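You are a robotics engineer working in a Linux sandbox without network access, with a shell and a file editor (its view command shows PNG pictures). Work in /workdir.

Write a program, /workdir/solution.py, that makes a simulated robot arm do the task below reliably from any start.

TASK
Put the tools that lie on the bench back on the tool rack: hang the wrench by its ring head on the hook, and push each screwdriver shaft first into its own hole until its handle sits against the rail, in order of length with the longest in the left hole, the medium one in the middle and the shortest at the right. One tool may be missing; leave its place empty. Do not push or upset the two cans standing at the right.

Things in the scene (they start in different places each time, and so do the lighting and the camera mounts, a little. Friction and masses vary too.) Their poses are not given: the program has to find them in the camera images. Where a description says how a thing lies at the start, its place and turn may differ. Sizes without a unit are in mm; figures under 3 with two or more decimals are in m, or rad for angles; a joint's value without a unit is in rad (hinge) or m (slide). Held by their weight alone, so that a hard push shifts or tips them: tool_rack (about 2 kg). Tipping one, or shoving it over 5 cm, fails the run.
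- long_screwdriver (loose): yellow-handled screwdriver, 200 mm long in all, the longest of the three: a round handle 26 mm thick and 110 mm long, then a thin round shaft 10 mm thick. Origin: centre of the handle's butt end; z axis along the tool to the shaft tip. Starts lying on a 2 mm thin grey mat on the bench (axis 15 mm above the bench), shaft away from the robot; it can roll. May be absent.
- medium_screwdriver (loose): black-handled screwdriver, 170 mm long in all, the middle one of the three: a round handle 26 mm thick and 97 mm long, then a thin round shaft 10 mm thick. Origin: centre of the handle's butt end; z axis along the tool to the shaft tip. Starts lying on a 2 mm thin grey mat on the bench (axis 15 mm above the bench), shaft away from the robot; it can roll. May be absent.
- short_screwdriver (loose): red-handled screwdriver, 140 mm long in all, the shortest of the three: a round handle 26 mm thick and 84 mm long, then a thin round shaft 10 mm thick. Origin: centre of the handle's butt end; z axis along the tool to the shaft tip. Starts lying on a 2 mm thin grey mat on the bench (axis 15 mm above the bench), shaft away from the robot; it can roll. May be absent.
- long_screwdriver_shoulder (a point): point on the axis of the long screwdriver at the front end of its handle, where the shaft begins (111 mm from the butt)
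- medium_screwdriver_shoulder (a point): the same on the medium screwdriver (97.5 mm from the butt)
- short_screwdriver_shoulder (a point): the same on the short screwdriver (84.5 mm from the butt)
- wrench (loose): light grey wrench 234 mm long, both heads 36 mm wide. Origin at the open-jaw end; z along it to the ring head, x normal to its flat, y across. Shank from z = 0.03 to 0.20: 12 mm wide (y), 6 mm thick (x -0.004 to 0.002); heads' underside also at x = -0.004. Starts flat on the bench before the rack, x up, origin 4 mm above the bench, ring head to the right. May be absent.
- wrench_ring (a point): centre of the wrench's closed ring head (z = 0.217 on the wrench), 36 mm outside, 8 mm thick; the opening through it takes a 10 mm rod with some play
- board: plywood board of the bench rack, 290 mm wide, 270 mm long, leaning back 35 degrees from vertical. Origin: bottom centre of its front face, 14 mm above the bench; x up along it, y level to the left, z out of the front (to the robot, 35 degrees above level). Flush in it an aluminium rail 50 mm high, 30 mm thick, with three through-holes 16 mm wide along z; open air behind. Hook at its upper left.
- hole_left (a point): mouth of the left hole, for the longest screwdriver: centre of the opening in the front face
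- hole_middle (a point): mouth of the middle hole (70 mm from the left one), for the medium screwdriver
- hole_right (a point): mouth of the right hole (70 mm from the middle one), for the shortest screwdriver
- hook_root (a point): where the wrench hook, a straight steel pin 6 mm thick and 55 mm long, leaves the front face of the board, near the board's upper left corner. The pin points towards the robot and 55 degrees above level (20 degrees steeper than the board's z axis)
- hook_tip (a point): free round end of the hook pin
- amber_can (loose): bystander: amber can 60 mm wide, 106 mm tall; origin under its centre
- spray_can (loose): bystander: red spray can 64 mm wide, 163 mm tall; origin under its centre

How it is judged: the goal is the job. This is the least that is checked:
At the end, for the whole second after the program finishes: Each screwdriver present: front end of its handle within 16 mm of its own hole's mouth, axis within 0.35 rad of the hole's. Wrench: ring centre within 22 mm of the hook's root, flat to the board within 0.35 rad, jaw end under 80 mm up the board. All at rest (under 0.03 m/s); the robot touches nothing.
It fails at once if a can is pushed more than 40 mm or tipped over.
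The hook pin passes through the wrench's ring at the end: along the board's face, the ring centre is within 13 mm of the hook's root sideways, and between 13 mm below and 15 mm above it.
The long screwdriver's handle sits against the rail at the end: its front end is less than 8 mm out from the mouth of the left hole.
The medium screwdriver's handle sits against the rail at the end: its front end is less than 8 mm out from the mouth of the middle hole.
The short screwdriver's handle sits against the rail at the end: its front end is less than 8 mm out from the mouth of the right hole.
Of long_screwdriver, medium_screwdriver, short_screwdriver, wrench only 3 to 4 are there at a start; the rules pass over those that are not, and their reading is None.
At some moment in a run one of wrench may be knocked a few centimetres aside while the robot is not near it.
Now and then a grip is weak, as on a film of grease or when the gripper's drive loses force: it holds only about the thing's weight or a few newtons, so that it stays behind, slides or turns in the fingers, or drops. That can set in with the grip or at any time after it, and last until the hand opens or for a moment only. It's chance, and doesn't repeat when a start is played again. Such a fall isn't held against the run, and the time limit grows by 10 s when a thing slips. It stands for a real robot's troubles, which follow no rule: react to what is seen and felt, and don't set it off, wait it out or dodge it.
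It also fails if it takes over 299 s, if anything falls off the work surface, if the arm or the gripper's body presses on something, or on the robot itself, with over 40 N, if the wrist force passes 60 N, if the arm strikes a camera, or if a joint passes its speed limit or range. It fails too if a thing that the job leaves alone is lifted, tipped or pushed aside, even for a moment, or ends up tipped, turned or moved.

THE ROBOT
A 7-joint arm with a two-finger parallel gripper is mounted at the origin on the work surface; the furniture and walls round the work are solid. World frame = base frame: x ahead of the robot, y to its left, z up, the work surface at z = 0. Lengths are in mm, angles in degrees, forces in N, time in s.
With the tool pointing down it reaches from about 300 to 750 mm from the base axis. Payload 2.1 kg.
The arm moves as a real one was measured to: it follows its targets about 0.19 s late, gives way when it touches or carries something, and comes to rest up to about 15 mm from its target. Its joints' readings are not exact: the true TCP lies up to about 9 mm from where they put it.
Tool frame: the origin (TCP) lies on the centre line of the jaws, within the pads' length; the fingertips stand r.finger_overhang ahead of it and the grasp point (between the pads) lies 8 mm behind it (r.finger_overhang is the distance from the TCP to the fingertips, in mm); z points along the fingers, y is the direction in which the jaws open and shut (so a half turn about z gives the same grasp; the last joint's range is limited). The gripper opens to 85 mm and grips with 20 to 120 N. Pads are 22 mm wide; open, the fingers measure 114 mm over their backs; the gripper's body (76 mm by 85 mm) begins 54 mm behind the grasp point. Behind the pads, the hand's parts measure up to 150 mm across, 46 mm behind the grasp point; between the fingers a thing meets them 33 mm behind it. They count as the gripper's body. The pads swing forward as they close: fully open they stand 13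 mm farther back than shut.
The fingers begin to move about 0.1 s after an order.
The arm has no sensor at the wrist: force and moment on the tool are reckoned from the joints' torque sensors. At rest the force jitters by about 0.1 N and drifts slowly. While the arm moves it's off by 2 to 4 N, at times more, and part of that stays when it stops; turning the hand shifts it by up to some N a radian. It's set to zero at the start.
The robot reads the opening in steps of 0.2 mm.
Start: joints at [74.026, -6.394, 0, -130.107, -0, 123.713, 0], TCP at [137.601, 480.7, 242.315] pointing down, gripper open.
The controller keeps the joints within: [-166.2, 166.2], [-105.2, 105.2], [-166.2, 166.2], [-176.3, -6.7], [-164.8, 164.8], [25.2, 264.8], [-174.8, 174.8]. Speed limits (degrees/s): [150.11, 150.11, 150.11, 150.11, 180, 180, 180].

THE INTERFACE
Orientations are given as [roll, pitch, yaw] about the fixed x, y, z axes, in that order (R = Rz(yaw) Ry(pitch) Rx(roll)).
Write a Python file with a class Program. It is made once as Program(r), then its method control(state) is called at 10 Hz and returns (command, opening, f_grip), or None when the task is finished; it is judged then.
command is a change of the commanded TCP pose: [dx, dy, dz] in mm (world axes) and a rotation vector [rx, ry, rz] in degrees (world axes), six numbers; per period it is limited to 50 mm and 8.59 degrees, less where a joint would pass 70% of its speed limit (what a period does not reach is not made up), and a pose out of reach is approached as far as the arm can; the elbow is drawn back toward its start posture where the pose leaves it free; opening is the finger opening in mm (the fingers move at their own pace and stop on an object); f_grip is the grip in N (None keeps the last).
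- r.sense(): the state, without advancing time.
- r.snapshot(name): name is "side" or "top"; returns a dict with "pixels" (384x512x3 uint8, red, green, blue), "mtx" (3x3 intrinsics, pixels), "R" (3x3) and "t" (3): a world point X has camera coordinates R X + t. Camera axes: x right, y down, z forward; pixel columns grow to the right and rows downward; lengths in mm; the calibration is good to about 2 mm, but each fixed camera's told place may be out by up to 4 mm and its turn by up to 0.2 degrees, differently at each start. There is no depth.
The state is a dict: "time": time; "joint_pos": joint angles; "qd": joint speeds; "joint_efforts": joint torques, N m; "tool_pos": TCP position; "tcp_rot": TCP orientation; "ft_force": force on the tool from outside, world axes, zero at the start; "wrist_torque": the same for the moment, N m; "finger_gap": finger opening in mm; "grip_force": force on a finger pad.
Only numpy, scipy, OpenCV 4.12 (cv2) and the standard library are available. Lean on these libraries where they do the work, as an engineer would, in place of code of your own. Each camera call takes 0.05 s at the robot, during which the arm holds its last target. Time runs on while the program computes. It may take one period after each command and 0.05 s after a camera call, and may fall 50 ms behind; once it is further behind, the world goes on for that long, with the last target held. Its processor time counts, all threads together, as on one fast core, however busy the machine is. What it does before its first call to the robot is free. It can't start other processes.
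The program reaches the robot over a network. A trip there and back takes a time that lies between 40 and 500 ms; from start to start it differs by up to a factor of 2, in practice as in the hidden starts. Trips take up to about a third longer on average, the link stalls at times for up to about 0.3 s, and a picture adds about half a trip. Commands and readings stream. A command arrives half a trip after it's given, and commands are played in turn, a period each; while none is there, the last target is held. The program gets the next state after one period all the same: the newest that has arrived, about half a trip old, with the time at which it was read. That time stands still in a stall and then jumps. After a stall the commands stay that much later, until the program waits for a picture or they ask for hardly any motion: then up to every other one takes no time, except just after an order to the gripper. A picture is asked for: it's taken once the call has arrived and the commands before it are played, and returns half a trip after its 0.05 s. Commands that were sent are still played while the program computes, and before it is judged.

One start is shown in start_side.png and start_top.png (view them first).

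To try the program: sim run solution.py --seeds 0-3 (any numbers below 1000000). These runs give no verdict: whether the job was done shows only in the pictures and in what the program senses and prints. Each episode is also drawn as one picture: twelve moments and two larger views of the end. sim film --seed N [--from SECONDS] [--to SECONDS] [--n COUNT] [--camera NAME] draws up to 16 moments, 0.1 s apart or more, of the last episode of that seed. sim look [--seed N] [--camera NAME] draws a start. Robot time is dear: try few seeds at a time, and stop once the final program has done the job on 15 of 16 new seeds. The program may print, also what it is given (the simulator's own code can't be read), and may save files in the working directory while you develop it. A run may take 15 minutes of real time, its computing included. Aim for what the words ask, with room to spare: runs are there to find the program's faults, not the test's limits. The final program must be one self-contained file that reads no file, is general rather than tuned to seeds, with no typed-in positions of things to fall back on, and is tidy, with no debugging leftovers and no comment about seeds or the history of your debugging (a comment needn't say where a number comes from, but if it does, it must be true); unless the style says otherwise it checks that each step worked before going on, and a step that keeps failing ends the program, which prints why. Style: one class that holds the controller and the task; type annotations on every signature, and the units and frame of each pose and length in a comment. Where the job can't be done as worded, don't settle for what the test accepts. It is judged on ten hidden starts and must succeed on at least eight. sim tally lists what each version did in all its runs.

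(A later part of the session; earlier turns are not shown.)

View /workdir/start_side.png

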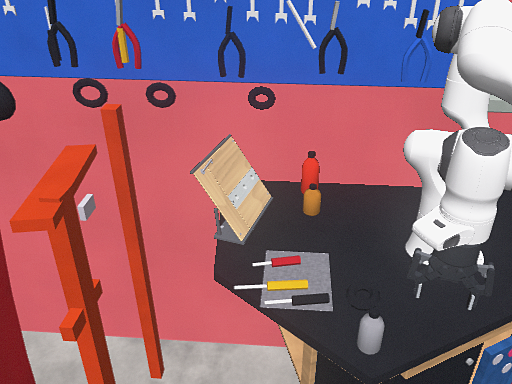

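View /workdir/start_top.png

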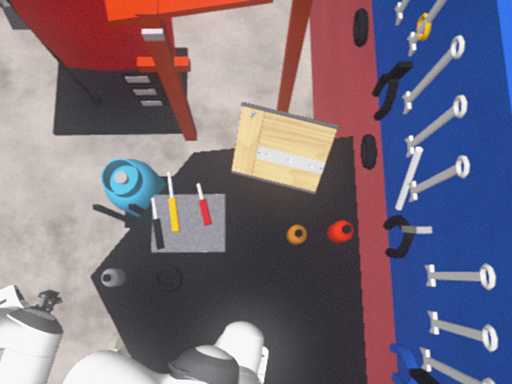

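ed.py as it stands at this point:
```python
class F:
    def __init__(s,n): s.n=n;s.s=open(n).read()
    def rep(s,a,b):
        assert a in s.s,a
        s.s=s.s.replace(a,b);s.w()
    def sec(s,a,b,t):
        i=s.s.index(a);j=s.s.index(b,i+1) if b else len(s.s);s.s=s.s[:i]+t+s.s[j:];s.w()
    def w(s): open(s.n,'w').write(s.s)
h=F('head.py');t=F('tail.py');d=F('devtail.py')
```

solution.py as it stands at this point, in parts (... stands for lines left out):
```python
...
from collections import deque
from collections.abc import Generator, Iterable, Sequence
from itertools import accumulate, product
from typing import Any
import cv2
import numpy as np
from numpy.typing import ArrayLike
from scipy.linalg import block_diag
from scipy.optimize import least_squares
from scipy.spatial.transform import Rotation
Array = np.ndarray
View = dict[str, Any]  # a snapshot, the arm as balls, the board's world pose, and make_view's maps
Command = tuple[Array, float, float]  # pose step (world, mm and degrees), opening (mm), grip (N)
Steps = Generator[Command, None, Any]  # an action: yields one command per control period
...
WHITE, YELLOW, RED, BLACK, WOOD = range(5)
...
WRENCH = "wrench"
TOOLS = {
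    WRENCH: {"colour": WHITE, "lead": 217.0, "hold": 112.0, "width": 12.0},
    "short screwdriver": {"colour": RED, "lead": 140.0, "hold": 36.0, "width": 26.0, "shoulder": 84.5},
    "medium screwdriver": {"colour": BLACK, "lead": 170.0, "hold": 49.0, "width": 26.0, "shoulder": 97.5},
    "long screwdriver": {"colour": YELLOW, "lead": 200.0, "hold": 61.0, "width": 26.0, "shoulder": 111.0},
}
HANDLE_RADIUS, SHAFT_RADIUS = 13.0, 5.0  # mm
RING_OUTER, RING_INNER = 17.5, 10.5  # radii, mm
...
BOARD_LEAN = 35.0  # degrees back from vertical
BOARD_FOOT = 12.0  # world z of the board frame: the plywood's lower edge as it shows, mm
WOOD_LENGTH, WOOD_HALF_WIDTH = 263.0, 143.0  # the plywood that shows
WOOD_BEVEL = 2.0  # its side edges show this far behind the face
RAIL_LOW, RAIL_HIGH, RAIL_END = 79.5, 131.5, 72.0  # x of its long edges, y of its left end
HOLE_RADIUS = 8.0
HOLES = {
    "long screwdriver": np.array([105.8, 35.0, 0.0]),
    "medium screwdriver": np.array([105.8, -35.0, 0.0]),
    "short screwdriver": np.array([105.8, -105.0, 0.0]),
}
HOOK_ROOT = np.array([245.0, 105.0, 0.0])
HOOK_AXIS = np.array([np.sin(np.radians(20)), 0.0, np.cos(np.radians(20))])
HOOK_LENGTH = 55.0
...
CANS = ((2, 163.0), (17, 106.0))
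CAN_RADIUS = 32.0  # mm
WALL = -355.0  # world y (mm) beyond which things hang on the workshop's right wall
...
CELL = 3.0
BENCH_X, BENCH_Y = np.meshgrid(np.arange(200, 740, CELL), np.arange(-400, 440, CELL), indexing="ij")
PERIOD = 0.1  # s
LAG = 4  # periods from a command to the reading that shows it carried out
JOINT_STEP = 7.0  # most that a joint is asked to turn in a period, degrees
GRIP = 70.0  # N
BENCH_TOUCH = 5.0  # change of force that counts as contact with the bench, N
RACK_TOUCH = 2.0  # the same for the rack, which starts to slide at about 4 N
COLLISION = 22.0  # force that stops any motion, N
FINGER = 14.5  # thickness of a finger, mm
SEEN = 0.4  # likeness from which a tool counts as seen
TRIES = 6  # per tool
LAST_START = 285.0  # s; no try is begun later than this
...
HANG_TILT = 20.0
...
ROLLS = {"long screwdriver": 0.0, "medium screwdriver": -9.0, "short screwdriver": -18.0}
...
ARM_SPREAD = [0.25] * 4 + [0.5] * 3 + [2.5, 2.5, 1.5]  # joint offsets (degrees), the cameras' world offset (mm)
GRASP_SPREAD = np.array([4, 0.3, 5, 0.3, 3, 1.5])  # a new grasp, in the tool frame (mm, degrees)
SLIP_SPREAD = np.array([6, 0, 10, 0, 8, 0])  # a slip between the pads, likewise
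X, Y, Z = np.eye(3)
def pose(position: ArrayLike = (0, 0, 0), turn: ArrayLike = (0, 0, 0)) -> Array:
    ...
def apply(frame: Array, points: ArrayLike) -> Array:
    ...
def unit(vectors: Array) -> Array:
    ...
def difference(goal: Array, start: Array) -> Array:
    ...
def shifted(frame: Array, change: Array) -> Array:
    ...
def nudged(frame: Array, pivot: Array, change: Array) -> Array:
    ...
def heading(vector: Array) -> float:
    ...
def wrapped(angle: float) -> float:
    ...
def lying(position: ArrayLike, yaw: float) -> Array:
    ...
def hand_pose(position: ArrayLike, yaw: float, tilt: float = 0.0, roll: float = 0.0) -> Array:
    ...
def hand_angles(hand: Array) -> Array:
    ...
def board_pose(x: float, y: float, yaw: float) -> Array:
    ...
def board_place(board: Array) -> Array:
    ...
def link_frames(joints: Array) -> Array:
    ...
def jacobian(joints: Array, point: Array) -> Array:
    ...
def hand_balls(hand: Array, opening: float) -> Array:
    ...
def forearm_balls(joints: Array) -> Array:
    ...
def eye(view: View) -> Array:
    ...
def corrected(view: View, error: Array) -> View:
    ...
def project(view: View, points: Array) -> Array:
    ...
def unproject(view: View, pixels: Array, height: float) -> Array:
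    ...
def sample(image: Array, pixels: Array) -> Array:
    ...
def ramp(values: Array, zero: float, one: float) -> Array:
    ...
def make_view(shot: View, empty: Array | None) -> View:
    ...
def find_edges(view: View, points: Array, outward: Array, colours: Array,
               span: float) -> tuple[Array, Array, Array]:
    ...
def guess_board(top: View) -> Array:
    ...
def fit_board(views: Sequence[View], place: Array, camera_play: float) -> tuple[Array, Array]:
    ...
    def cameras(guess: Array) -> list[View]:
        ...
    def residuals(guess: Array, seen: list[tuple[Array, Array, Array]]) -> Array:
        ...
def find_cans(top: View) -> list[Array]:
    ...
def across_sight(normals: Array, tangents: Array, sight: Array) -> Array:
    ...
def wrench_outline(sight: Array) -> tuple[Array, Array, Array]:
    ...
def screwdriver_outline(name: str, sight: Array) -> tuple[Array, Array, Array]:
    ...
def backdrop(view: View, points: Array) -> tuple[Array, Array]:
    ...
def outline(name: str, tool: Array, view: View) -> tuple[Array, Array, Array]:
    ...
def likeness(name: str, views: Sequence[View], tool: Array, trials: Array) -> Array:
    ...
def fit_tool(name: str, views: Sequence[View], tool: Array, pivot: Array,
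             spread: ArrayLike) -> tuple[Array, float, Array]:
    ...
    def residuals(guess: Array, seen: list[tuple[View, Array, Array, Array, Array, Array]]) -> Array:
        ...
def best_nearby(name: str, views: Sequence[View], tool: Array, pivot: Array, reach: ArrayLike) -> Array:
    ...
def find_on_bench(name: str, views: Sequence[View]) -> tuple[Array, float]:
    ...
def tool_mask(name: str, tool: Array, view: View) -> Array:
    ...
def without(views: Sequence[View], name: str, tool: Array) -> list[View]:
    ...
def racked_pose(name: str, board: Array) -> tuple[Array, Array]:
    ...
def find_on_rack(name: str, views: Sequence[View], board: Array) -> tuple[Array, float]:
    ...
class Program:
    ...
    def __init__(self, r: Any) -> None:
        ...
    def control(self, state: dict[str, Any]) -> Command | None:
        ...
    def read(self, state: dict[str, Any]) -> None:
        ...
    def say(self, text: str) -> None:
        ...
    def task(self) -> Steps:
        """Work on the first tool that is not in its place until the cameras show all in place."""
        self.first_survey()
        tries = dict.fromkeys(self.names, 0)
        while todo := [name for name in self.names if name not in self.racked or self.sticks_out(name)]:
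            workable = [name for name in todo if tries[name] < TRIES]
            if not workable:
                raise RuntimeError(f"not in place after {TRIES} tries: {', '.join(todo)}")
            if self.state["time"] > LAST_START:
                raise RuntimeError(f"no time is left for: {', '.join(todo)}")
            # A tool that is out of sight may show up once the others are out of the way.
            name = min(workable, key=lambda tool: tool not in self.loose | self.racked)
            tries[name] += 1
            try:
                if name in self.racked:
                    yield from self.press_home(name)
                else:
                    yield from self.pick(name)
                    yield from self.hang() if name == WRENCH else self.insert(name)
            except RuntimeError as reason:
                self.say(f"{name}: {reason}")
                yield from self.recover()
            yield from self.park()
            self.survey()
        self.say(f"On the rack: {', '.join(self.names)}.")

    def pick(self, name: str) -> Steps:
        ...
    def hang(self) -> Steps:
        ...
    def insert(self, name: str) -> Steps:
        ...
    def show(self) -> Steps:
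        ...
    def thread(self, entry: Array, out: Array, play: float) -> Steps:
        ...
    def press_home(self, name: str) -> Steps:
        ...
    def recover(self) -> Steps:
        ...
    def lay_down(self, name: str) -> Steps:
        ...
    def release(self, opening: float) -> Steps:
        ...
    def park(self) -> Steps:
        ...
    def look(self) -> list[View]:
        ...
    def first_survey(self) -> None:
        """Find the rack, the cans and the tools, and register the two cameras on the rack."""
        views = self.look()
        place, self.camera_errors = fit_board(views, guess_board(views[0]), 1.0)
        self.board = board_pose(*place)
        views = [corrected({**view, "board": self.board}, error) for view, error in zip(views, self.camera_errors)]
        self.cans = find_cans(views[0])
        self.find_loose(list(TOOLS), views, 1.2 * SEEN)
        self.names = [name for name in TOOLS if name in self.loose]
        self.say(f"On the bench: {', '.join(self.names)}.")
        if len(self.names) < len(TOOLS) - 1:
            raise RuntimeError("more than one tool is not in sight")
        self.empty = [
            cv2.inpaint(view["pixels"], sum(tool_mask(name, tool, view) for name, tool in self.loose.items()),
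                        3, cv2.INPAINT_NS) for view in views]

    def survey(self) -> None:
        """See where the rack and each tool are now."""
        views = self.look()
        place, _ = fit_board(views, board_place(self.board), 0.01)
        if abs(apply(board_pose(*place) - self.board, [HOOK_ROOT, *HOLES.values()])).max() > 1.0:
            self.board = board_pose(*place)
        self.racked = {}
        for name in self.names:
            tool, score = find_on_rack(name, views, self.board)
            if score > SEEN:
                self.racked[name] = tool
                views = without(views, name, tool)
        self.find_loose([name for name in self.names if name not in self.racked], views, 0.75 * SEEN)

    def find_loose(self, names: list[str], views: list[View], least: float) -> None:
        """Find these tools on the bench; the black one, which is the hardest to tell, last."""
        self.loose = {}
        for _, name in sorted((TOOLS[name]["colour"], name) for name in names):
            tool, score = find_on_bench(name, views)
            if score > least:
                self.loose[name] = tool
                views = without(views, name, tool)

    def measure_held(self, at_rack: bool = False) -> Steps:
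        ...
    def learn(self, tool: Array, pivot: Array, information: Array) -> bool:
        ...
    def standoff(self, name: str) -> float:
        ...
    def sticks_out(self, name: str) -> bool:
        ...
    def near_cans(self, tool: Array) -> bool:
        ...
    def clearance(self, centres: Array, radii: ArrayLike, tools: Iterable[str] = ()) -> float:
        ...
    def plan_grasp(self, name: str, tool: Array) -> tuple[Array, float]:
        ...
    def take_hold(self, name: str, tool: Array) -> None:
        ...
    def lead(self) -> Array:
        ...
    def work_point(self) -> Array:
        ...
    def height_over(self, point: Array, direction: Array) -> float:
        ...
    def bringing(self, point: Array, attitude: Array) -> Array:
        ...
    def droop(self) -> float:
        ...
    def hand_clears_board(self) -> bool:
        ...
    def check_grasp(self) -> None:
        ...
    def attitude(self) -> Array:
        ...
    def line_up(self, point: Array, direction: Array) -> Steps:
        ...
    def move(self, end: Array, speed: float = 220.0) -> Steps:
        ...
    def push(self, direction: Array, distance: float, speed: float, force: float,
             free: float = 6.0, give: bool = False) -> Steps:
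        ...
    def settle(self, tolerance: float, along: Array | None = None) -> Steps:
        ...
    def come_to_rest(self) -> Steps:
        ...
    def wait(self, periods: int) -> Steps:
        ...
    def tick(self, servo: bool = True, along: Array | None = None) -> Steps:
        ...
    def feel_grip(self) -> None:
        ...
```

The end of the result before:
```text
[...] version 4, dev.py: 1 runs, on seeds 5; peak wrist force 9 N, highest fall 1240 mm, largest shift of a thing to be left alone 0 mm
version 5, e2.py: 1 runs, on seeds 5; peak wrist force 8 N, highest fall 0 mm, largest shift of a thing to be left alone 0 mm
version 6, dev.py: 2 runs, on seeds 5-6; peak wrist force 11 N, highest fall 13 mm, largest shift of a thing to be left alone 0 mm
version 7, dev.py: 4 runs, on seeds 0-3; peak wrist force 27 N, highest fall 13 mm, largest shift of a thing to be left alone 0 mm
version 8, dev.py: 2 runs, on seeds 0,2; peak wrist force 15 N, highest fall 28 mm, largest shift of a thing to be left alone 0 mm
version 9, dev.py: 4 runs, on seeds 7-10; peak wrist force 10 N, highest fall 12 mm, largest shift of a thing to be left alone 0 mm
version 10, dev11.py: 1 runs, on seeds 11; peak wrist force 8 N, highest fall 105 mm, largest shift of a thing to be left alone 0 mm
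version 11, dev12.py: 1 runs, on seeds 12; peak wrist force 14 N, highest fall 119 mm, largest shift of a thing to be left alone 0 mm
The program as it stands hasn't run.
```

```bash
cd /workdir && python3 - <<'E'
from ed import *
t.rep('''        self.say(f"On the rack: {', '.join(self.names)}.")
''','''        for name in self.names:
            self.say(f"{name}: " + ("on the hook" if name == WRENCH else f"{self.standoff(name):.1f} mm from the rail"))
''')
E
cat head.py tail.py > solution.py; awk 'length>120' solution.py; time sim run solution.py --seeds 100-103 | tee -a final.txt
```

```text
seed 100: ran (167.57 s, 5.28 s of it while the program computed)
  peaks (forces smoothed over 0.04 s; joint_speed as a share of its limit): {'wrist_N': 11.9, 'joint_speed': 0.36}
  printed:
      0.0 s  On the bench: wrench, short screwdriver, medium screwdriver, long screwdriver.
    165.7 s  wrench: on the hook
    165.7 s  short screwdriver: 3.8 mm from the rail
    165.7 s  medium screwdriver: 5.2 mm from the rail
    165.7 s  long screwdriver: 3.9 mm from the rail
seed 101: ran (113.67 s, 3.52 s of it while the program computed)
  peaks (forces smoothed over 0.04 s; joint_speed as a share of its limit): {'wrist_N': 10.87, 'joint_speed': 0.39}
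  printed:
      0.0 s  On the bench: wrench, medium screwdriver, long screwdriver.
    111.8 s  wrench: on the hook
    111.8 s  medium screwdriver: 3.7 mm from the rail
    111.8 s  long screwdriver: 4.0 mm from the rail
seed 102: ran (153.94 s, 4.76 s of it while the program computed)
  peaks (forces smoothed over 0.04 s; joint_speed as a share of its limit): {'wrist_N': 14.33, 'joint_speed': 0.39}
  printed:
      0.0 s  On the bench: wrench, short screwdriver, medium screwdriver, long screwdriver.
    151.7 s  wrench: on the hook
    151.7 s  short screwdriver: 3.6 mm from the rail
    151.7 s  medium screwdriver: 4.3 mm from the rail
    151.7 s  long screwdriver: 4.3 mm from the rail
seed 103: ran (116.43 s, 3.17 s of it while the program computed)
  peaks (forces smoothed over 0.04 s; joint_speed as a share of its limit): {'wrist_N': 11.68, 'joint_speed': 0.4}
  printed:
      0.0 s  On the bench: short screwdriver, medium screwdriver, long screwdriver.
    114.6 s  short screwdriver: 2.5 mm from the rail
    114.6 s  medium screwdriver: 3.1 mm from the rail
    114.6 s  long screwdriver: 3.8 mm from the rail
seed 100 drawn, picture: /workdir/pics/film_37_100.png
seed 101 drawn, picture: /workdir/pics/film_37_101.png
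seed 102 drawn, picture: /workdir/pics/film_37_102.png
seed 103 drawn, picture: /workdir/pics/film_37_103.png
4 run

real	5m24.935s
user	0m0.029s
sys	0m0.008s
```

View /workdir/pics/film_37_100.png

```bash
cd /workdir && python3 -c "
import cv2;print(cv2.imread('pics/film_37_100.png').shape)"; sim film --help; sim look --help
```

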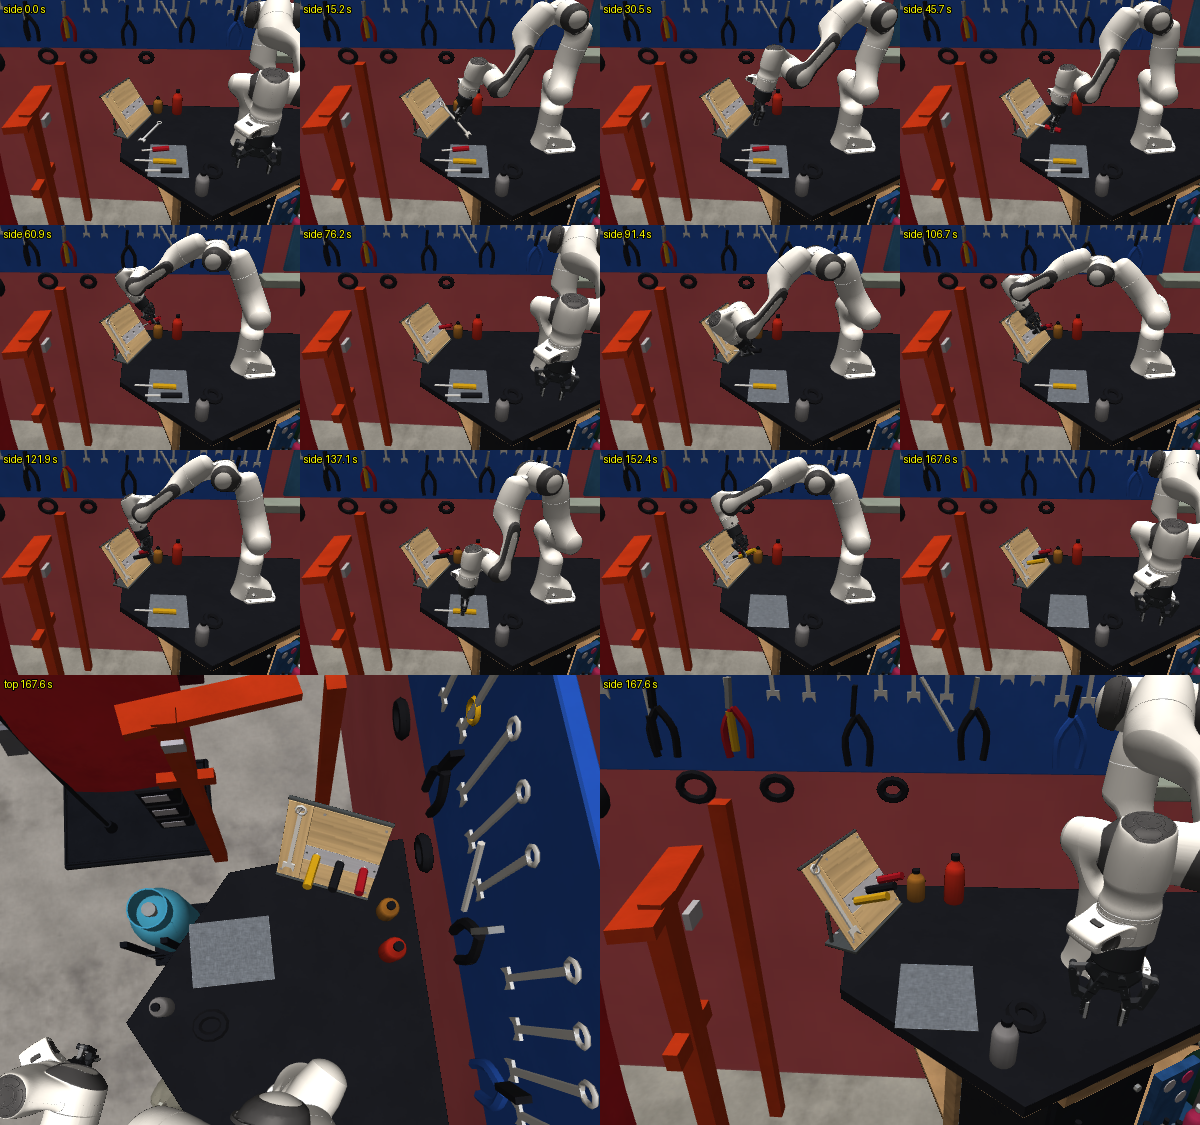

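```text
(1125, 1200, 3)
usage: sim film [-h] [--seed SEED] [--from START] [--to STOP] [--n N]
                [--camera CAMERA]

options:
  -h, --help       show this help message and exit
  --seed SEED
  --from START
  --to STOP
  --n N
  --camera CAMERA
usage: sim look [-h] [--seed SEED] [--camera CAMERA]

options:
  -h, --help       show this help message and exit
  --seed SEED
  --camera CAMERA
```

```bash
cd /workdir && sim run solution.py --seeds 104-107 | tee -a final.txt
```

```text
seed 104: ran (153.46 s, 5.01 s of it while the program computed)
  peaks (forces smoothed over 0.04 s; joint_speed as a share of its limit): {'wrist_N': 8.94, 'joint_speed': 0.36}
  printed:
      0.0 s  On the bench: wrench, short screwdriver, medium screwdriver, long screwdriver.
    151.6 s  wrench: on the hook
    151.6 s  short screwdriver: 3.8 mm from the rail
    151.6 s  medium screwdriver: 4.9 mm from the rail
    151.6 s  long screwdriver: 4.8 mm from the rail
seed 105: ran (133.55 s, 4.17 s of it while the program computed)
  peaks (forces smoothed over 0.04 s; joint_speed as a share of its limit): {'wrist_N': 14.69, 'joint_speed': 0.38}
  printed:
      0.0 s  On the bench: short screwdriver, medium screwdriver, long screwdriver.
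     50.7 s  medium screwdriver: the grip is weak
    131.7 s  short screwdriver: 3.6 mm from the rail
    131.7 s  medium screwdriver: 3.5 mm from the rail
    131.7 s  long screwdriver: 4.2 mm from the rail
seed 106: ran (113.95 s, 3.62 s of it while the program computed)
  peaks (forces smoothed over 0.04 s; joint_speed as a share of its limit): {'wrist_N': 10.99, 'joint_speed': 0.39}
  printed:
      0.0 s  On the bench: wrench, short screwdriver, long screwdriver.
    112.2 s  wrench: on the hook
    112.2 s  short screwdriver: 3.5 mm from the rail
    112.2 s  long screwdriver: 4.0 mm from the rail
seed 107: ran (152.02 s, 5.16 s of it while the program computed)
  peaks (forces smoothed over 0.04 s; joint_speed as a share of its limit): {'wrist_N': 9.12, 'joint_speed': 0.4}
  printed:
      0.0 s  On the bench: wrench, short screwdriver, medium screwdriver, long screwdriver.
    150.1 s  wrench: on the hook
    150.1 s  short screwdriver: 3.8 mm from the rail
    150.1 s  medium screwdriver: 4.7 mm from the rail
    150.1 s  long screwdriver: 4.2 mm from the rail
seed 104 drawn, picture: /workdir/pics/film_41_104.png
seed 105 drawn, picture: /workdir/pics/film_41_105.png
seed 106 drawn, picture: /workdir/pics/film_41_106.png
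seed 107 drawn, picture: /workdir/pics/film_41_107.png
4 run
```

```bash
cd /workdir && sim run solution.py --seeds 108-111 | tee -a final.txt
cat > ends.py <<'E'
import cv2,sys,glob,numpy as np
rows=[]
for s in sys.argv[1:]:
    f=max(glob.glob(f'pics/film_*_{s}.png'),key=lambda f:int(f.split('_')[1]))
    im=cv2.imread(f)
    a=im[675+70:675+340,160:450]; b=im[675+110:675+380,600+150:600+440]
    c=cv2.resize(im[50:200,70:231],(290,270),interpolation=cv2.INTER_CUBIC)
    r=np.hstack([c,a,b]); cv2.putText(r,s,(5,20),0,0.7,(0,255,255),2); rows.append(r)
if len(rows)%2: rows.append(rows[0]*0)
cv2.imwrite('pics/ends.png',np.vstack([np.hstack(rows[i:i+2]) for i in range(0,len(rows),2)]))
E
python3 ends.py 101 102 103 104 105 106 107 108 109 110 111
```

View /workdir/pics/ends.png

```text
seed 108: ran (150.27 s, 4.91 s of it while the program computed)
  peaks (forces smoothed over 0.04 s; joint_speed as a share of its limit): {'wrist_N': 11.4, 'joint_speed': 0.38}
  printed:
      0.0 s  On the bench: wrench, short screwdriver, medium screwdriver, long screwdriver.
    148.4 s  wrench: on the hook
    148.4 s  short screwdriver: 3.5 mm from the rail
    148.4 s  medium screwdriver: 4.1 mm from the rail
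    148.4 s  long screwdriver: 4.6 mm from the rail
seed 109: ran (119.0 s, 3.46 s of it while the program computed)
  peaks (forces smoothed over 0.04 s; joint_speed as a share of its limit): {'wrist_N': 11.43, 'joint_speed': 0.39}
  printed:
      0.0 s  On the bench: short screwdriver, medium screwdriver, long screwdriver.
    117.2 s  short screwdriver: 3.8 mm from the rail
    117.2 s  medium screwdriver: 4.1 mm from the rail
    117.2 s  long screwdriver: 4.2 mm from the rail
seed 110: ran (149.97 s, 4.97 s of it while the program computed)
  peaks (forces smoothed over 0.04 s; joint_speed as a share of its limit): {'wrist_N': 7.82, 'joint_speed': 0.4}
  printed:
      0.0 s  On the bench: wrench, short screwdriver, medium screwdriver, long screwdriver.
    148.1 s  wrench: on the hook
    148.1 s  short screwdriver: 3.4 mm from the rail
    148.1 s  medium screwdriver: 3.9 mm from the rail
    148.1 s  long screwdriver: 4.4 mm from the rail
seed 111: ran (147.31 s, 5.34 s of it while the program computed)
  peaks (forces smoothed over 0.04 s; joint_speed as a share of its limit): {'wrist_N': 8.4, 'joint_speed': 0.39}
  printed:
      0.0 s  On the bench: wrench, short screwdriver, medium screwdriver, long screwdriver.
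    145.5 s  wrench: on the hook
    145.5 s  short screwdriver: 2.4 mm from the rail
    145.5 s  medium screwdriver: 3.1 mm from the rail
    145.5 s  long screwdriver: 3.3 mm from the rail
seed 108 drawn, picture: /workdir/pics/film_45_108.png
seed 109 drawn, picture: /workdir/pics/film_45_109.png
seed 110 drawn, picture: /workdir/pics/film_45_110.png
seed 111 drawn, picture: /workdir/pics/film_45_111.png
4 run
```

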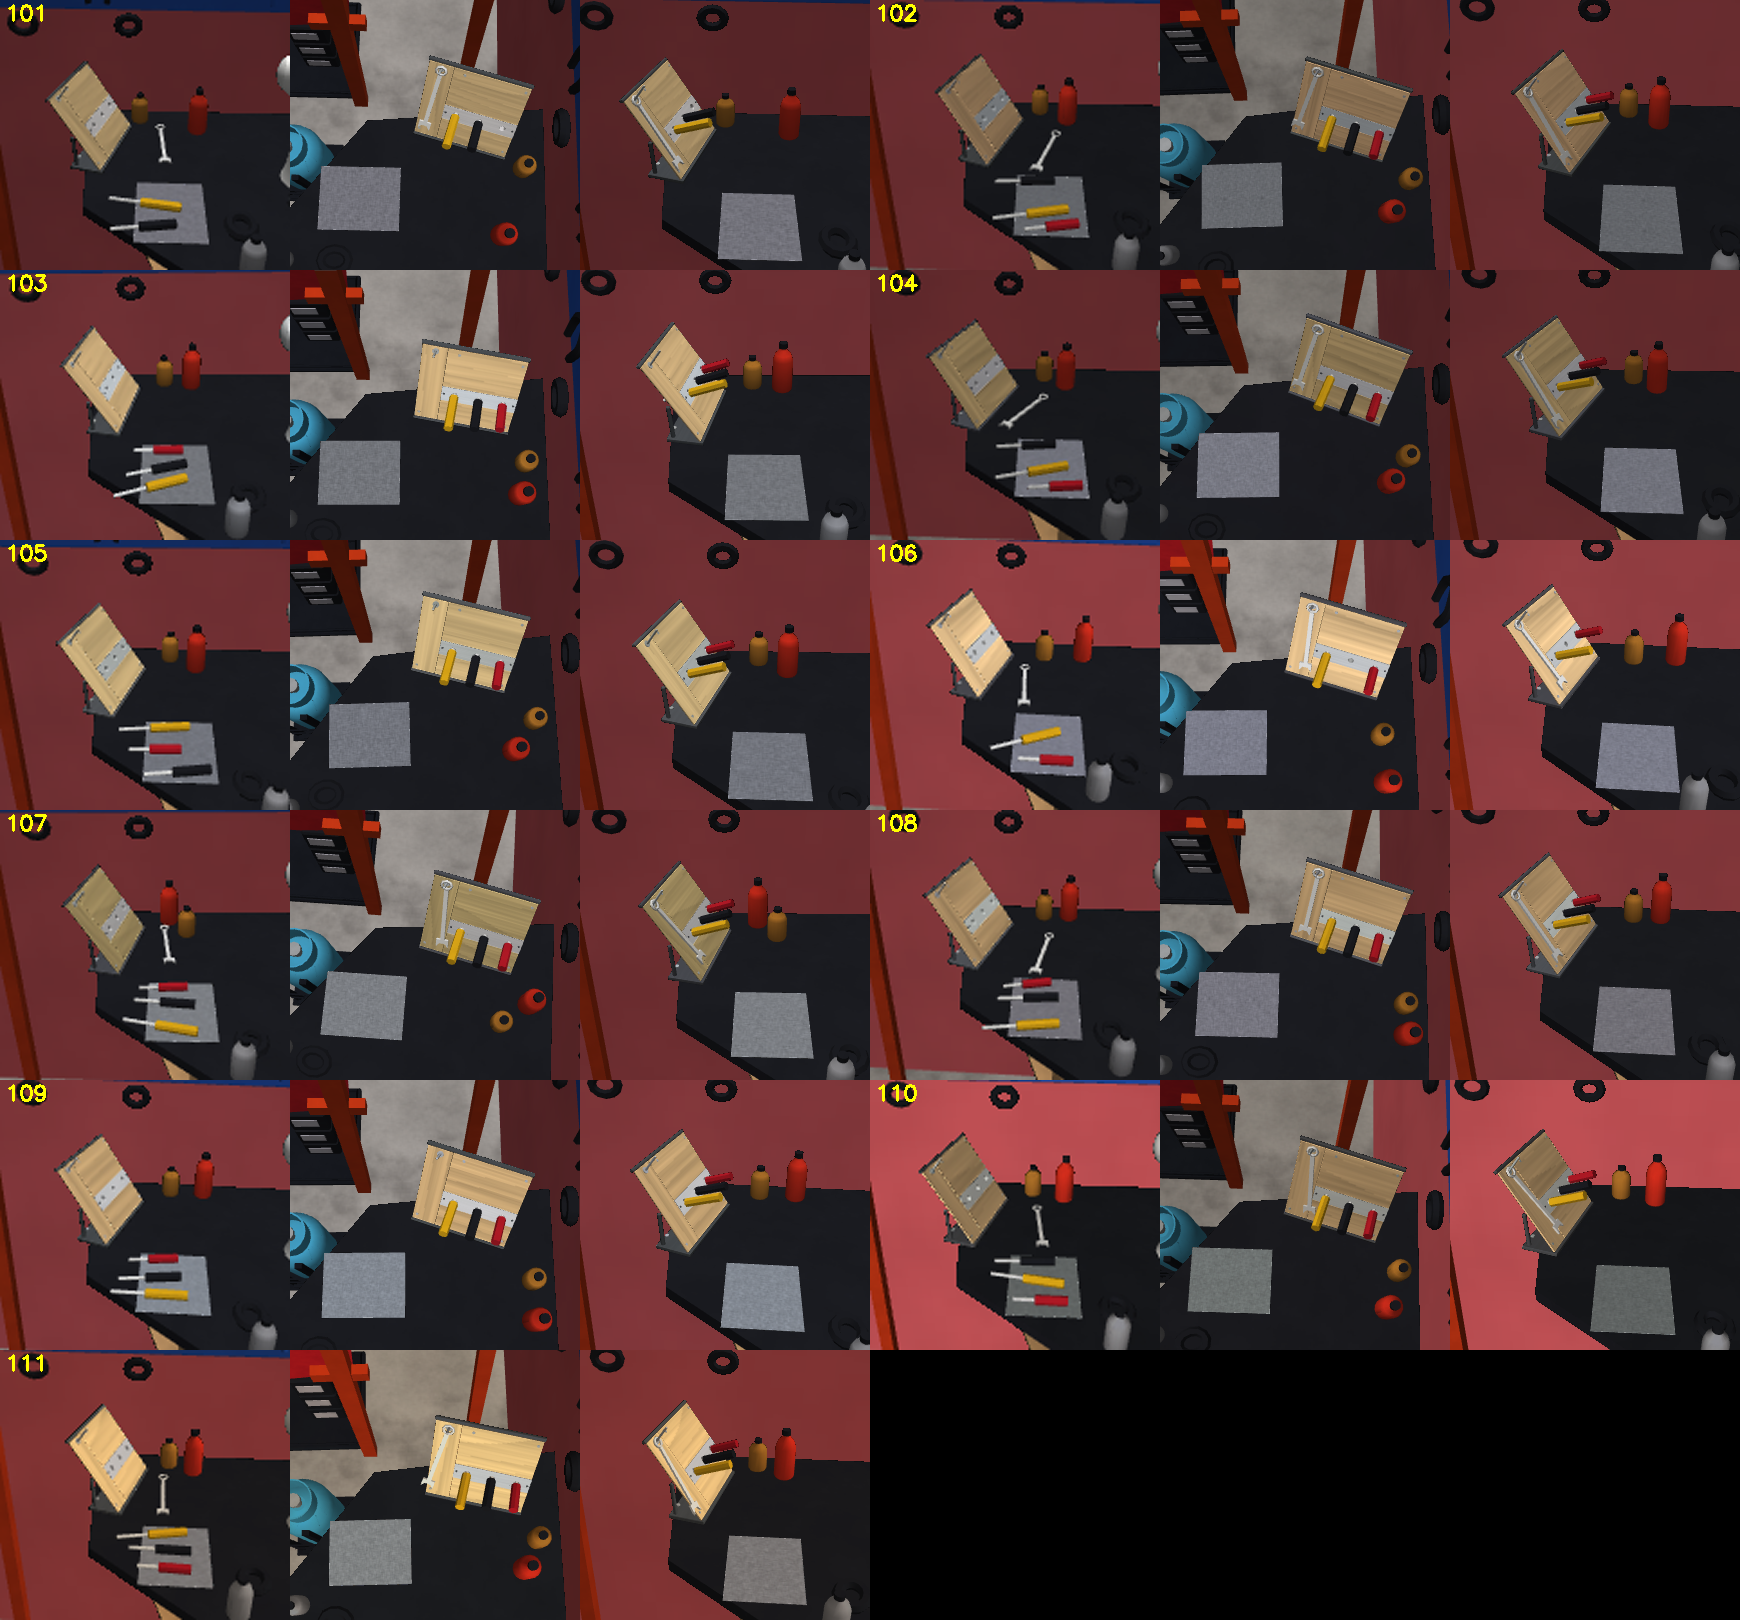

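```bash
cd /workdir && sim run solution.py --seeds 112-115 | tee -a final.txt; python3 ends.py 112 113 114 115; sim tally | tail -3
```

View /workdir/pics/ends.png

```bash
cd /workdir && python3 - <<'E'
import ast,re
s=open('solution.py').read();T=ast.parse(s)
print('classes',[n.name for n in ast.walk(T) if isinstance(n,ast.ClassDef)])
for n in ast.walk(T):
    if isinstance(n,ast.FunctionDef):
        if n.returns is None or any(a.annotation is None and a.arg!='self' for a in n.args.args): print('unannotated',n.name)
        if len(re.findall(r'\b'+n.name+r'\b',s))<2: print('unused',n.name)
for w in set(re.findall(r'\b[A-Z][A-Z_]{2,}\b',s)):
    if len(re.findall(r'\b'+w+r'\b',s))<2: print('once',w)
for w in ('deque Generator Iterable Sequence accumulate product Any ArrayLike block_diag least_squares').split():
    if s.count(w)<2: print('import',w)
print(re.findall(r'(?i)seed|debug|open\(|pickle',s), len(s.splitlines()))
E
```

```text
seed 112: ran (161.33 s, 4.89 s of it while the program computed)
  peaks (forces smoothed over 0.04 s; joint_speed as a share of its limit): {'wrist_N': 12.44, 'joint_speed': 0.37}
  printed:
      0.0 s  On the bench: wrench, short screwdriver, medium screwdriver, long screwdriver.
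    159.5 s  wrench: on the hook
    159.5 s  short screwdriver: 4.2 mm from the rail
    159.5 s  medium screwdriver: 4.0 mm from the rail
    159.5 s  long screwdriver: 4.7 mm from the rail
seed 113: ran (151.87 s, 4.81 s of it while the program computed)
  peaks (forces smoothed over 0.04 s; joint_speed as a share of its limit): {'wrist_N': 9.45, 'joint_speed': 0.39}
  printed:
      0.0 s  On the bench: wrench, short screwdriver, medium screwdriver, long screwdriver.
    149.9 s  wrench: on the hook
    149.9 s  short screwdriver: 3.1 mm from the rail
    149.9 s  medium screwdriver: 3.3 mm from the rail
    149.9 s  long screwdriver: 3.9 mm from the rail
seed 114: ran (160.83 s, 10.08 s of it while the program computed)
  peaks (forces smoothed over 0.04 s; joint_speed as a share of its limit): {'wrist_N': 8.86, 'joint_speed': 0.4}
  printed:
      0.0 s  On the bench: wrench, short screwdriver, medium screwdriver, long screwdriver.
     83.7 s  medium screwdriver: the fingers closed to 0 mm
    102.5 s  medium screwdriver: the fingers closed to 0 mm
    109.3 s  medium screwdriver: there is no room for the hand where it lies
    112.2 s  medium screwdriver: there is no room for the hand where it lies
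    114.9 s  medium screwdriver: there is no room for the hand where it lies
    117.7 s  medium screwdriver: there is no room for the hand where it lies
    Stopped: not in place after 6 tries: medium screwdriver.
seed 115: ran (130.72 s, 4.13 s of it while the program computed)
  peaks (forces smoothed over 0.04 s; joint_speed as a share of its limit): {'wrist_N': 14.92, 'joint_speed': 0.4}
  printed:
      0.0 s  On the bench: wrench, medium screwdriver, long screwdriver.
     43.8 s  medium screwdriver: the grip is weak
    129.0 s  wrench: on the hook
    129.0 s  medium screwdriver: 3.7 mm from the rail
    129.0 s  long screwdriver: 3.6 mm from the rail
seed 112 drawn, picture: /workdir/pics/film_49_112.png
seed 113 drawn, picture: /workdir/pics/film_49_113.png
seed 114 drawn, picture: /workdir/pics/film_49_114.png
seed 115 drawn, picture: /workdir/pics/film_49_115.png
4 run
version 10, dev11.py: 1 runs, on seeds 11; peak wrist force 8 N, highest fall 105 mm, largest shift of a thing to be left alone 0 mm
version 11, dev12.py: 1 runs, on seeds 12; peak wrist force 14 N, highest fall 119 mm, largest shift of a thing to be left alone 0 mm
version 12, solution.py as it stands: 16 runs, on seeds 100-115; peak wrist force 15 N, highest fall 13 mm, largest shift of a thing to be left alone 0 mm
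```

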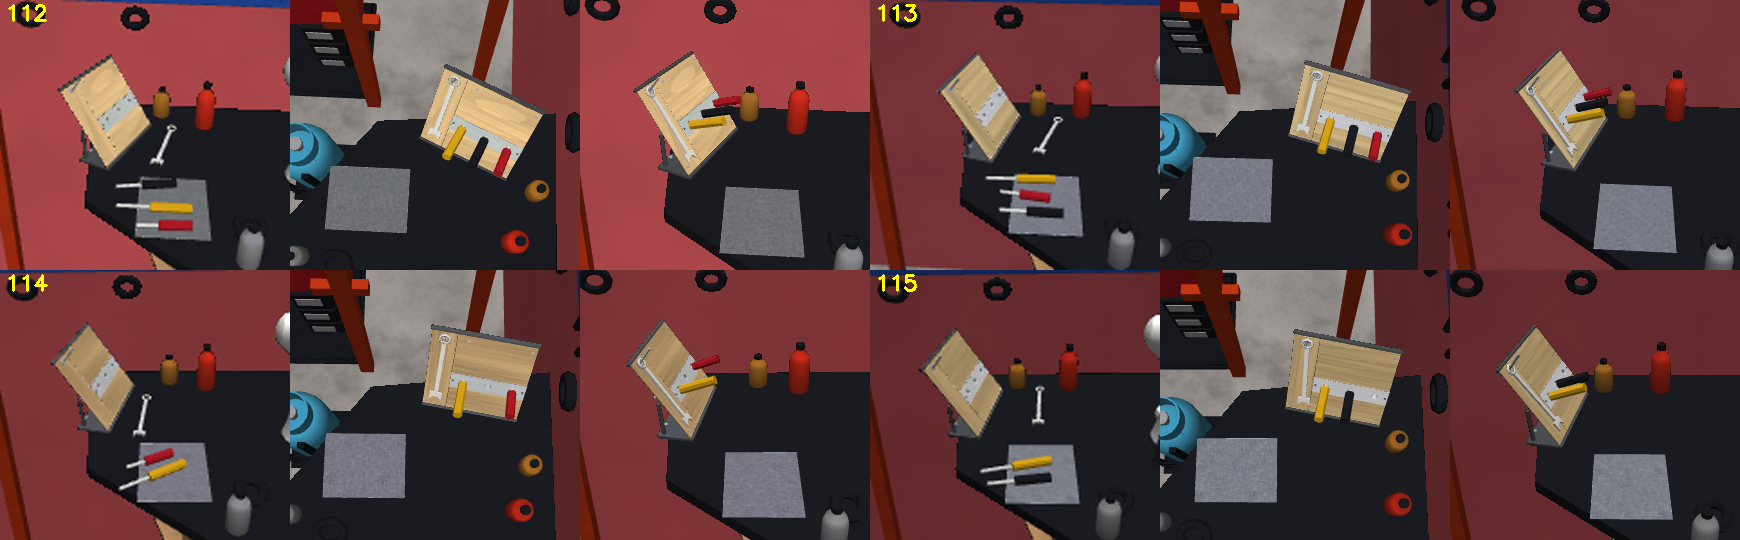

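```text
classes ['Program']
unused __init__
once MORPH_ELLIPSE
once CHAIN_APPROX_NONE
once INPAINT_NS
once RETR_EXTERNAL
once INTER_LINEAR
once MORPH_OPEN
[] 1120
```

```bash
cd /workdir && sim film --seed 114 --from 74 --to 108 --n 12 --camera top; cat grab.py t3.py; ls data
```

```text
picture: /workdir/pics/part_2_114.png
import pickle, time
class Program:
    def __init__(s,r):
        s.r=r
    def control(s,st):
        d={'state':st,'top':[],'side':[]}
        for i in range(4):
            for n in('top','side'):
                d[n].append(s.r.snapshot(n))
        pickle.dump(d,open('data/g_%d.pkl'%(time.time()*1000),'wb'))
        return None
from t1 import *
from solution import *
for s in range(16):
    d=pickle.load(open(f'data/s{s}.pkl','rb'))
    V=[make_view(dict(d[n][0],arm=np.array([[0,0,0,1.]])),None) for n in('top','side')]
    pl,er=fit_board(V,guess_board(V[0]),1); V=[corrected(dict(v,board=board_pose(*pl)),e) for v,e in zip(V,er)];o=[]
    for _,n in sorted((TOOLS[n]['colour'],n) for n in TOOLS):
        T,sc=find_on_bench(n,V);o.append(sc)
        if sc>SEEN:V=without(V,n,T)
    print(s,np.array(o),end=' ')
e1.pkl
run0.pkl
run1.pkl
run10.pkl
run11.pkl
run12.pkl
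run2.pkl
run3.pkl
run5.pkl
run6.pkl
run7.pkl
run8.pkl
run9.pkl
run905.pkl
s0.pkl
s1.pkl
s10.pkl
s11.pkl
s12.pkl
s13.pkl
s14.pkl
s15.pkl
s2.pkl
s3.pkl
s4.pkl
s5.pkl
s6.pkl
s7.pkl
s8.pkl
s9.pkl
```

View /workdir/pics/part_2_114.png

```bash
cd /workdir && for s in 114 106; do sim run grab.py --seeds $s | head -1; mv data/g_*.pkl data/s$s.pkl; done
cat > t4.py <<'E'
import pickle,sys,glob
from solution import *
np.set_printoptions(precision=2,suppress=True)
for s in sorted(int(f[6:-4]) for f in glob.glob('data/s*.pkl')):
  d=pickle.load(open(f'data/s{s}.pkl','rb'))
  for k in range(4 if s==114 else 1):
    V=[make_view(dict(d[n][k],arm=np.array([[0,0,0,1.]])),None) for n in('top','side')]
    pl,er=fit_board(V,guess_board(V[0]),1); V=[corrected(dict(v,board=board_pose(*pl)),e) for v,e in zip(V,er)];o=[]
    for _,n in sorted((TOOLS[n]['colour'],n) for n in TOOLS):
        T,sc=find_on_bench(n,V);o.append(sc)
        vis=[len(outline(n,T,v)[0]) for v in V]; per=[likeness(n,[v],T,T[None])[0] for v in V]
        if sc>SEEN:V=without(V,n,T)
    print(s,np.array(o),T[:3,3],round(heading(T[:3,2])),vis,np.array(per))
E
python3 t4.py
```

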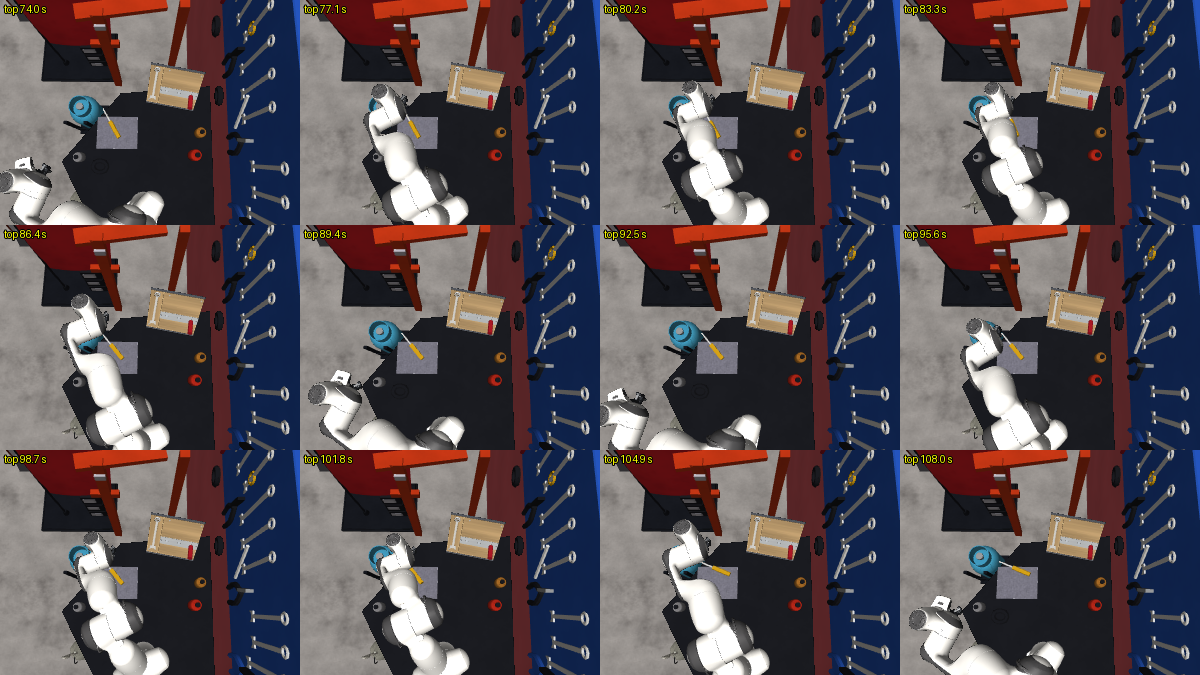

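```text
seed 114: ran (2.4 s)
seed 106: ran (2.78 s)
0 [0.95 0.93 0.94 0.87] [339.23 248.43  15.38] 0 [56, 56] [0.93 0.82]
1 [0.97 0.99 0.84 0.34] [374.78 298.03  13.5 ] 52 [56, 52] [0.45 0.22]
2 [0.96 0.97 0.81 0.32] [374.45 299.7   13.8 ] 51 [56, 52] [0.43 0.2 ]
3 [0.34 0.98 0.75 0.77] [363.69 154.52  12.44] 6 [56, 52] [0.74 0.84]
4 [0.97 0.92 0.87 0.86] [379.7  101.93  15.28] -17 [56, 56] [0.88 0.85]
5 [0.97 0.91 0.94 0.78] [360.52 234.29  14.12] 7 [56, 52] [0.79 0.81]
6 [0.97 0.93 0.7  0.87] [385.17 102.85  12.88] 24 [56, 52] [0.87 0.9 ]
7 [0.3  0.99 0.79 0.95] [387.72 158.69  13.35] 13 [56, 52] [0.94 0.97]
8 [0.97 0.92 0.68 0.79] [374.88  94.79  13.99] -17 [56, 56] [0.8  0.79]
9 [0.97 0.94 0.12 0.87] [362.64 149.82  15.68] -22 [56, 56] [0.94 0.8 ]
10 [0.94 0.87 0.14 0.83] [388.97  88.01  14.46] -10 [56, 56] [0.88 0.76]
11 [0.96 1.   0.89 0.93] [322.41 245.94  14.26] 6 [56, 52] [0.92 0.95]
12 [0.97 0.98 0.79 0.84] [363.58 128.05  14.58] -8 [56, 56] [0.86 0.83]
13 [0.97 0.91 0.8  0.91] [381.68 140.67  15.49] 0 [56, 56] [0.88 0.94]
14 [0.97 0.91 0.87 0.84] [388.43  79.57  15.15] 1 [56, 56] [0.88 0.78]
15 [0.97 0.92 0.85 0.83] [332.28 244.36  14.36] 10 [56, 52] [0.9  0.77]
106 [0.96 0.95 0.83 0.35] [379.57 275.66  14.6 ] 59 [56, 52] [0.53 0.16]
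114 [0.96 0.93 0.88 0.48] [584.75 224.19  14.34] -153 [52, 56] [0.56 0.39]
114 [0.97 0.93 0.88 0.41] [587.18 218.35  14.31] -156 [52, 56] [0.41 0.39]
114 [0.96 0.92 0.88 0.44] [587.04 219.3   14.33] -156 [52, 56] [0.44 0.41]
114 [0.96 0.92 0.88 0.42] [587.44 218.49  14.35] -156 [52, 56] [0.41 0.41]
```

```bash
cd /workdir && python3 - <<'E'
from ed import *
h.rep('''TRIES = 6''','''# Likeness from which a tool counts as present at the start, before the empty scene is known.
# The black one needs more, since a strip of the dark bench between two bright things resembles its handle.
PRESENT = {name: 0.6 if spec["colour"] == BLACK else 0.48 for name, spec in TOOLS.items()}
TRIES = 6''')
t.rep("self.find_loose(list(TOOLS), views, 1.2 * SEEN)","self.find_loose(views, PRESENT)")
t.rep("self.find_loose([name for name in self.names if name not in self.racked], views, 0.75 * SEEN)",
      "self.find_loose(views, {name: 0.75 * SEEN for name in self.names if name not in self.racked})")
t.rep('''    def find_loose(self, names: list[str], views: list[View], least: float) -> None:
        """Find these tools on the bench; the black one, which is the hardest to tell, last."""''',
'''    def find_loose(self, views: list[View], least: dict[str, float]) -> None:
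        """Find tools on the bench, each given with its least likeness; the black one, the hardest to tell, last."""''')
t.rep('''for _, name in sorted((TOOLS[name]["colour"], name) for name in names):''','''for _, name in sorted((TOOLS[name]["colour"], name) for name in least):''')
t.rep("if score > least:","if score > least[name]:")
E
cat head.py tail.py > solution.py; awk 'length>120' solution.py; sim run solution.py --seeds 114 | tee final2.txt;  sim run solution.py --seeds 200-203 | tee -a final2.txt
```

```text
seed 114: ran (109.79 s, 3.46 s of it while the program computed)
  peaks (forces smoothed over 0.04 s; joint_speed as a share of its limit): {'wrist_N': 10.95, 'joint_speed': 0.39}
  printed:
      0.0 s  On the bench: wrench, short screwdriver, long screwdriver.
    108.1 s  wrench: on the hook
    108.1 s  short screwdriver: 3.2 mm from the rail
    108.1 s  long screwdriver: 4.3 mm from the rail
seed 114 drawn, picture: /workdir/pics/film_52_114.png
1 run
seed 200: ran (115.59 s, 3.45 s of it while the program computed)
  peaks (forces smoothed over 0.04 s; joint_speed as a share of its limit): {'wrist_N': 10.1, 'joint_speed': 0.39}
  printed:
      0.0 s  On the bench: wrench, short screwdriver, long screwdriver.
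    113.7 s  wrench: on the hook
    113.7 s  short screwdriver: 3.2 mm from the rail
    113.7 s  long screwdriver: 4.4 mm from the rail
seed 201: ran (189.87 s, 7.56 s of it while the program computed)
  peaks (forces smoothed over 0.04 s; joint_speed as a share of its limit): {'wrist_N': 9.61, 'joint_speed': 0.38}
  printed:
      0.0 s  On the bench: wrench, short screwdriver, medium screwdriver, long screwdriver.
     12.6 s  wrench: the grip is weak
     32.9 s  wrench: the grip is weak
    188.1 s  wrench: on the hook
    188.1 s  short screwdriver: 3.1 mm from the rail
    188.1 s  medium screwdriver: 4.3 mm from the rail
    188.1 s  long screwdriver: 4.1 mm from the rail
seed 202: ran (244.84 s, 8.91 s of it while the program computed)
  peaks (forces smoothed over 0.04 s; joint_speed as a share of its limit): {'wrist_N': 33.81, 'joint_speed': 0.4}
  printed:
      0.0 s  On the bench: wrench, short screwdriver, medium screwdriver, long screwdriver.
     64.1 s  short screwdriver: the arm ran into something
     68.9 s  while laying it down: the arm ran into something
     84.0 s  short screwdriver: the arm ran into something
    101.2 s  short screwdriver: the arm ran into something
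    242.9 s  wrench: on the hook
    242.9 s  short screwdriver: 3.5 mm from the rail
    242.9 s  medium screwdriver: 4.6 mm from the rail
    242.9 s  long screwdriver: 4.4 mm from the rail
seed 203: ran (172.65 s, 5.97 s of it while the program computed)
  peaks (forces smoothed over 0.04 s; joint_speed as a share of its limit): {'wrist_N': 11.2, 'joint_speed': 0.39}
  printed:
      0.0 s  On the bench: wrench, short screwdriver, medium screwdriver, long screwdriver.
     27.1 s  wrench: seems to have moved in the fingers
     45.5 s  short screwdriver: the grip is weak
    170.7 s  wrench: on the hook
    170.7 s  short screwdriver: 3.9 mm from the rail
    170.7 s  medium screwdriver: 4.2 mm from the rail
    170.7 s  long screwdriver: 4.4 mm from the rail
seed 200 drawn, picture: /workdir/pics/film_56_200.png
seed 201 drawn, picture: /workdir/pics/film_56_201.png
seed 202 drawn, picture: /workdir/pics/film_56_202.png
seed 203 drawn, picture: /workdir/pics/film_56_203.png
4 run
```

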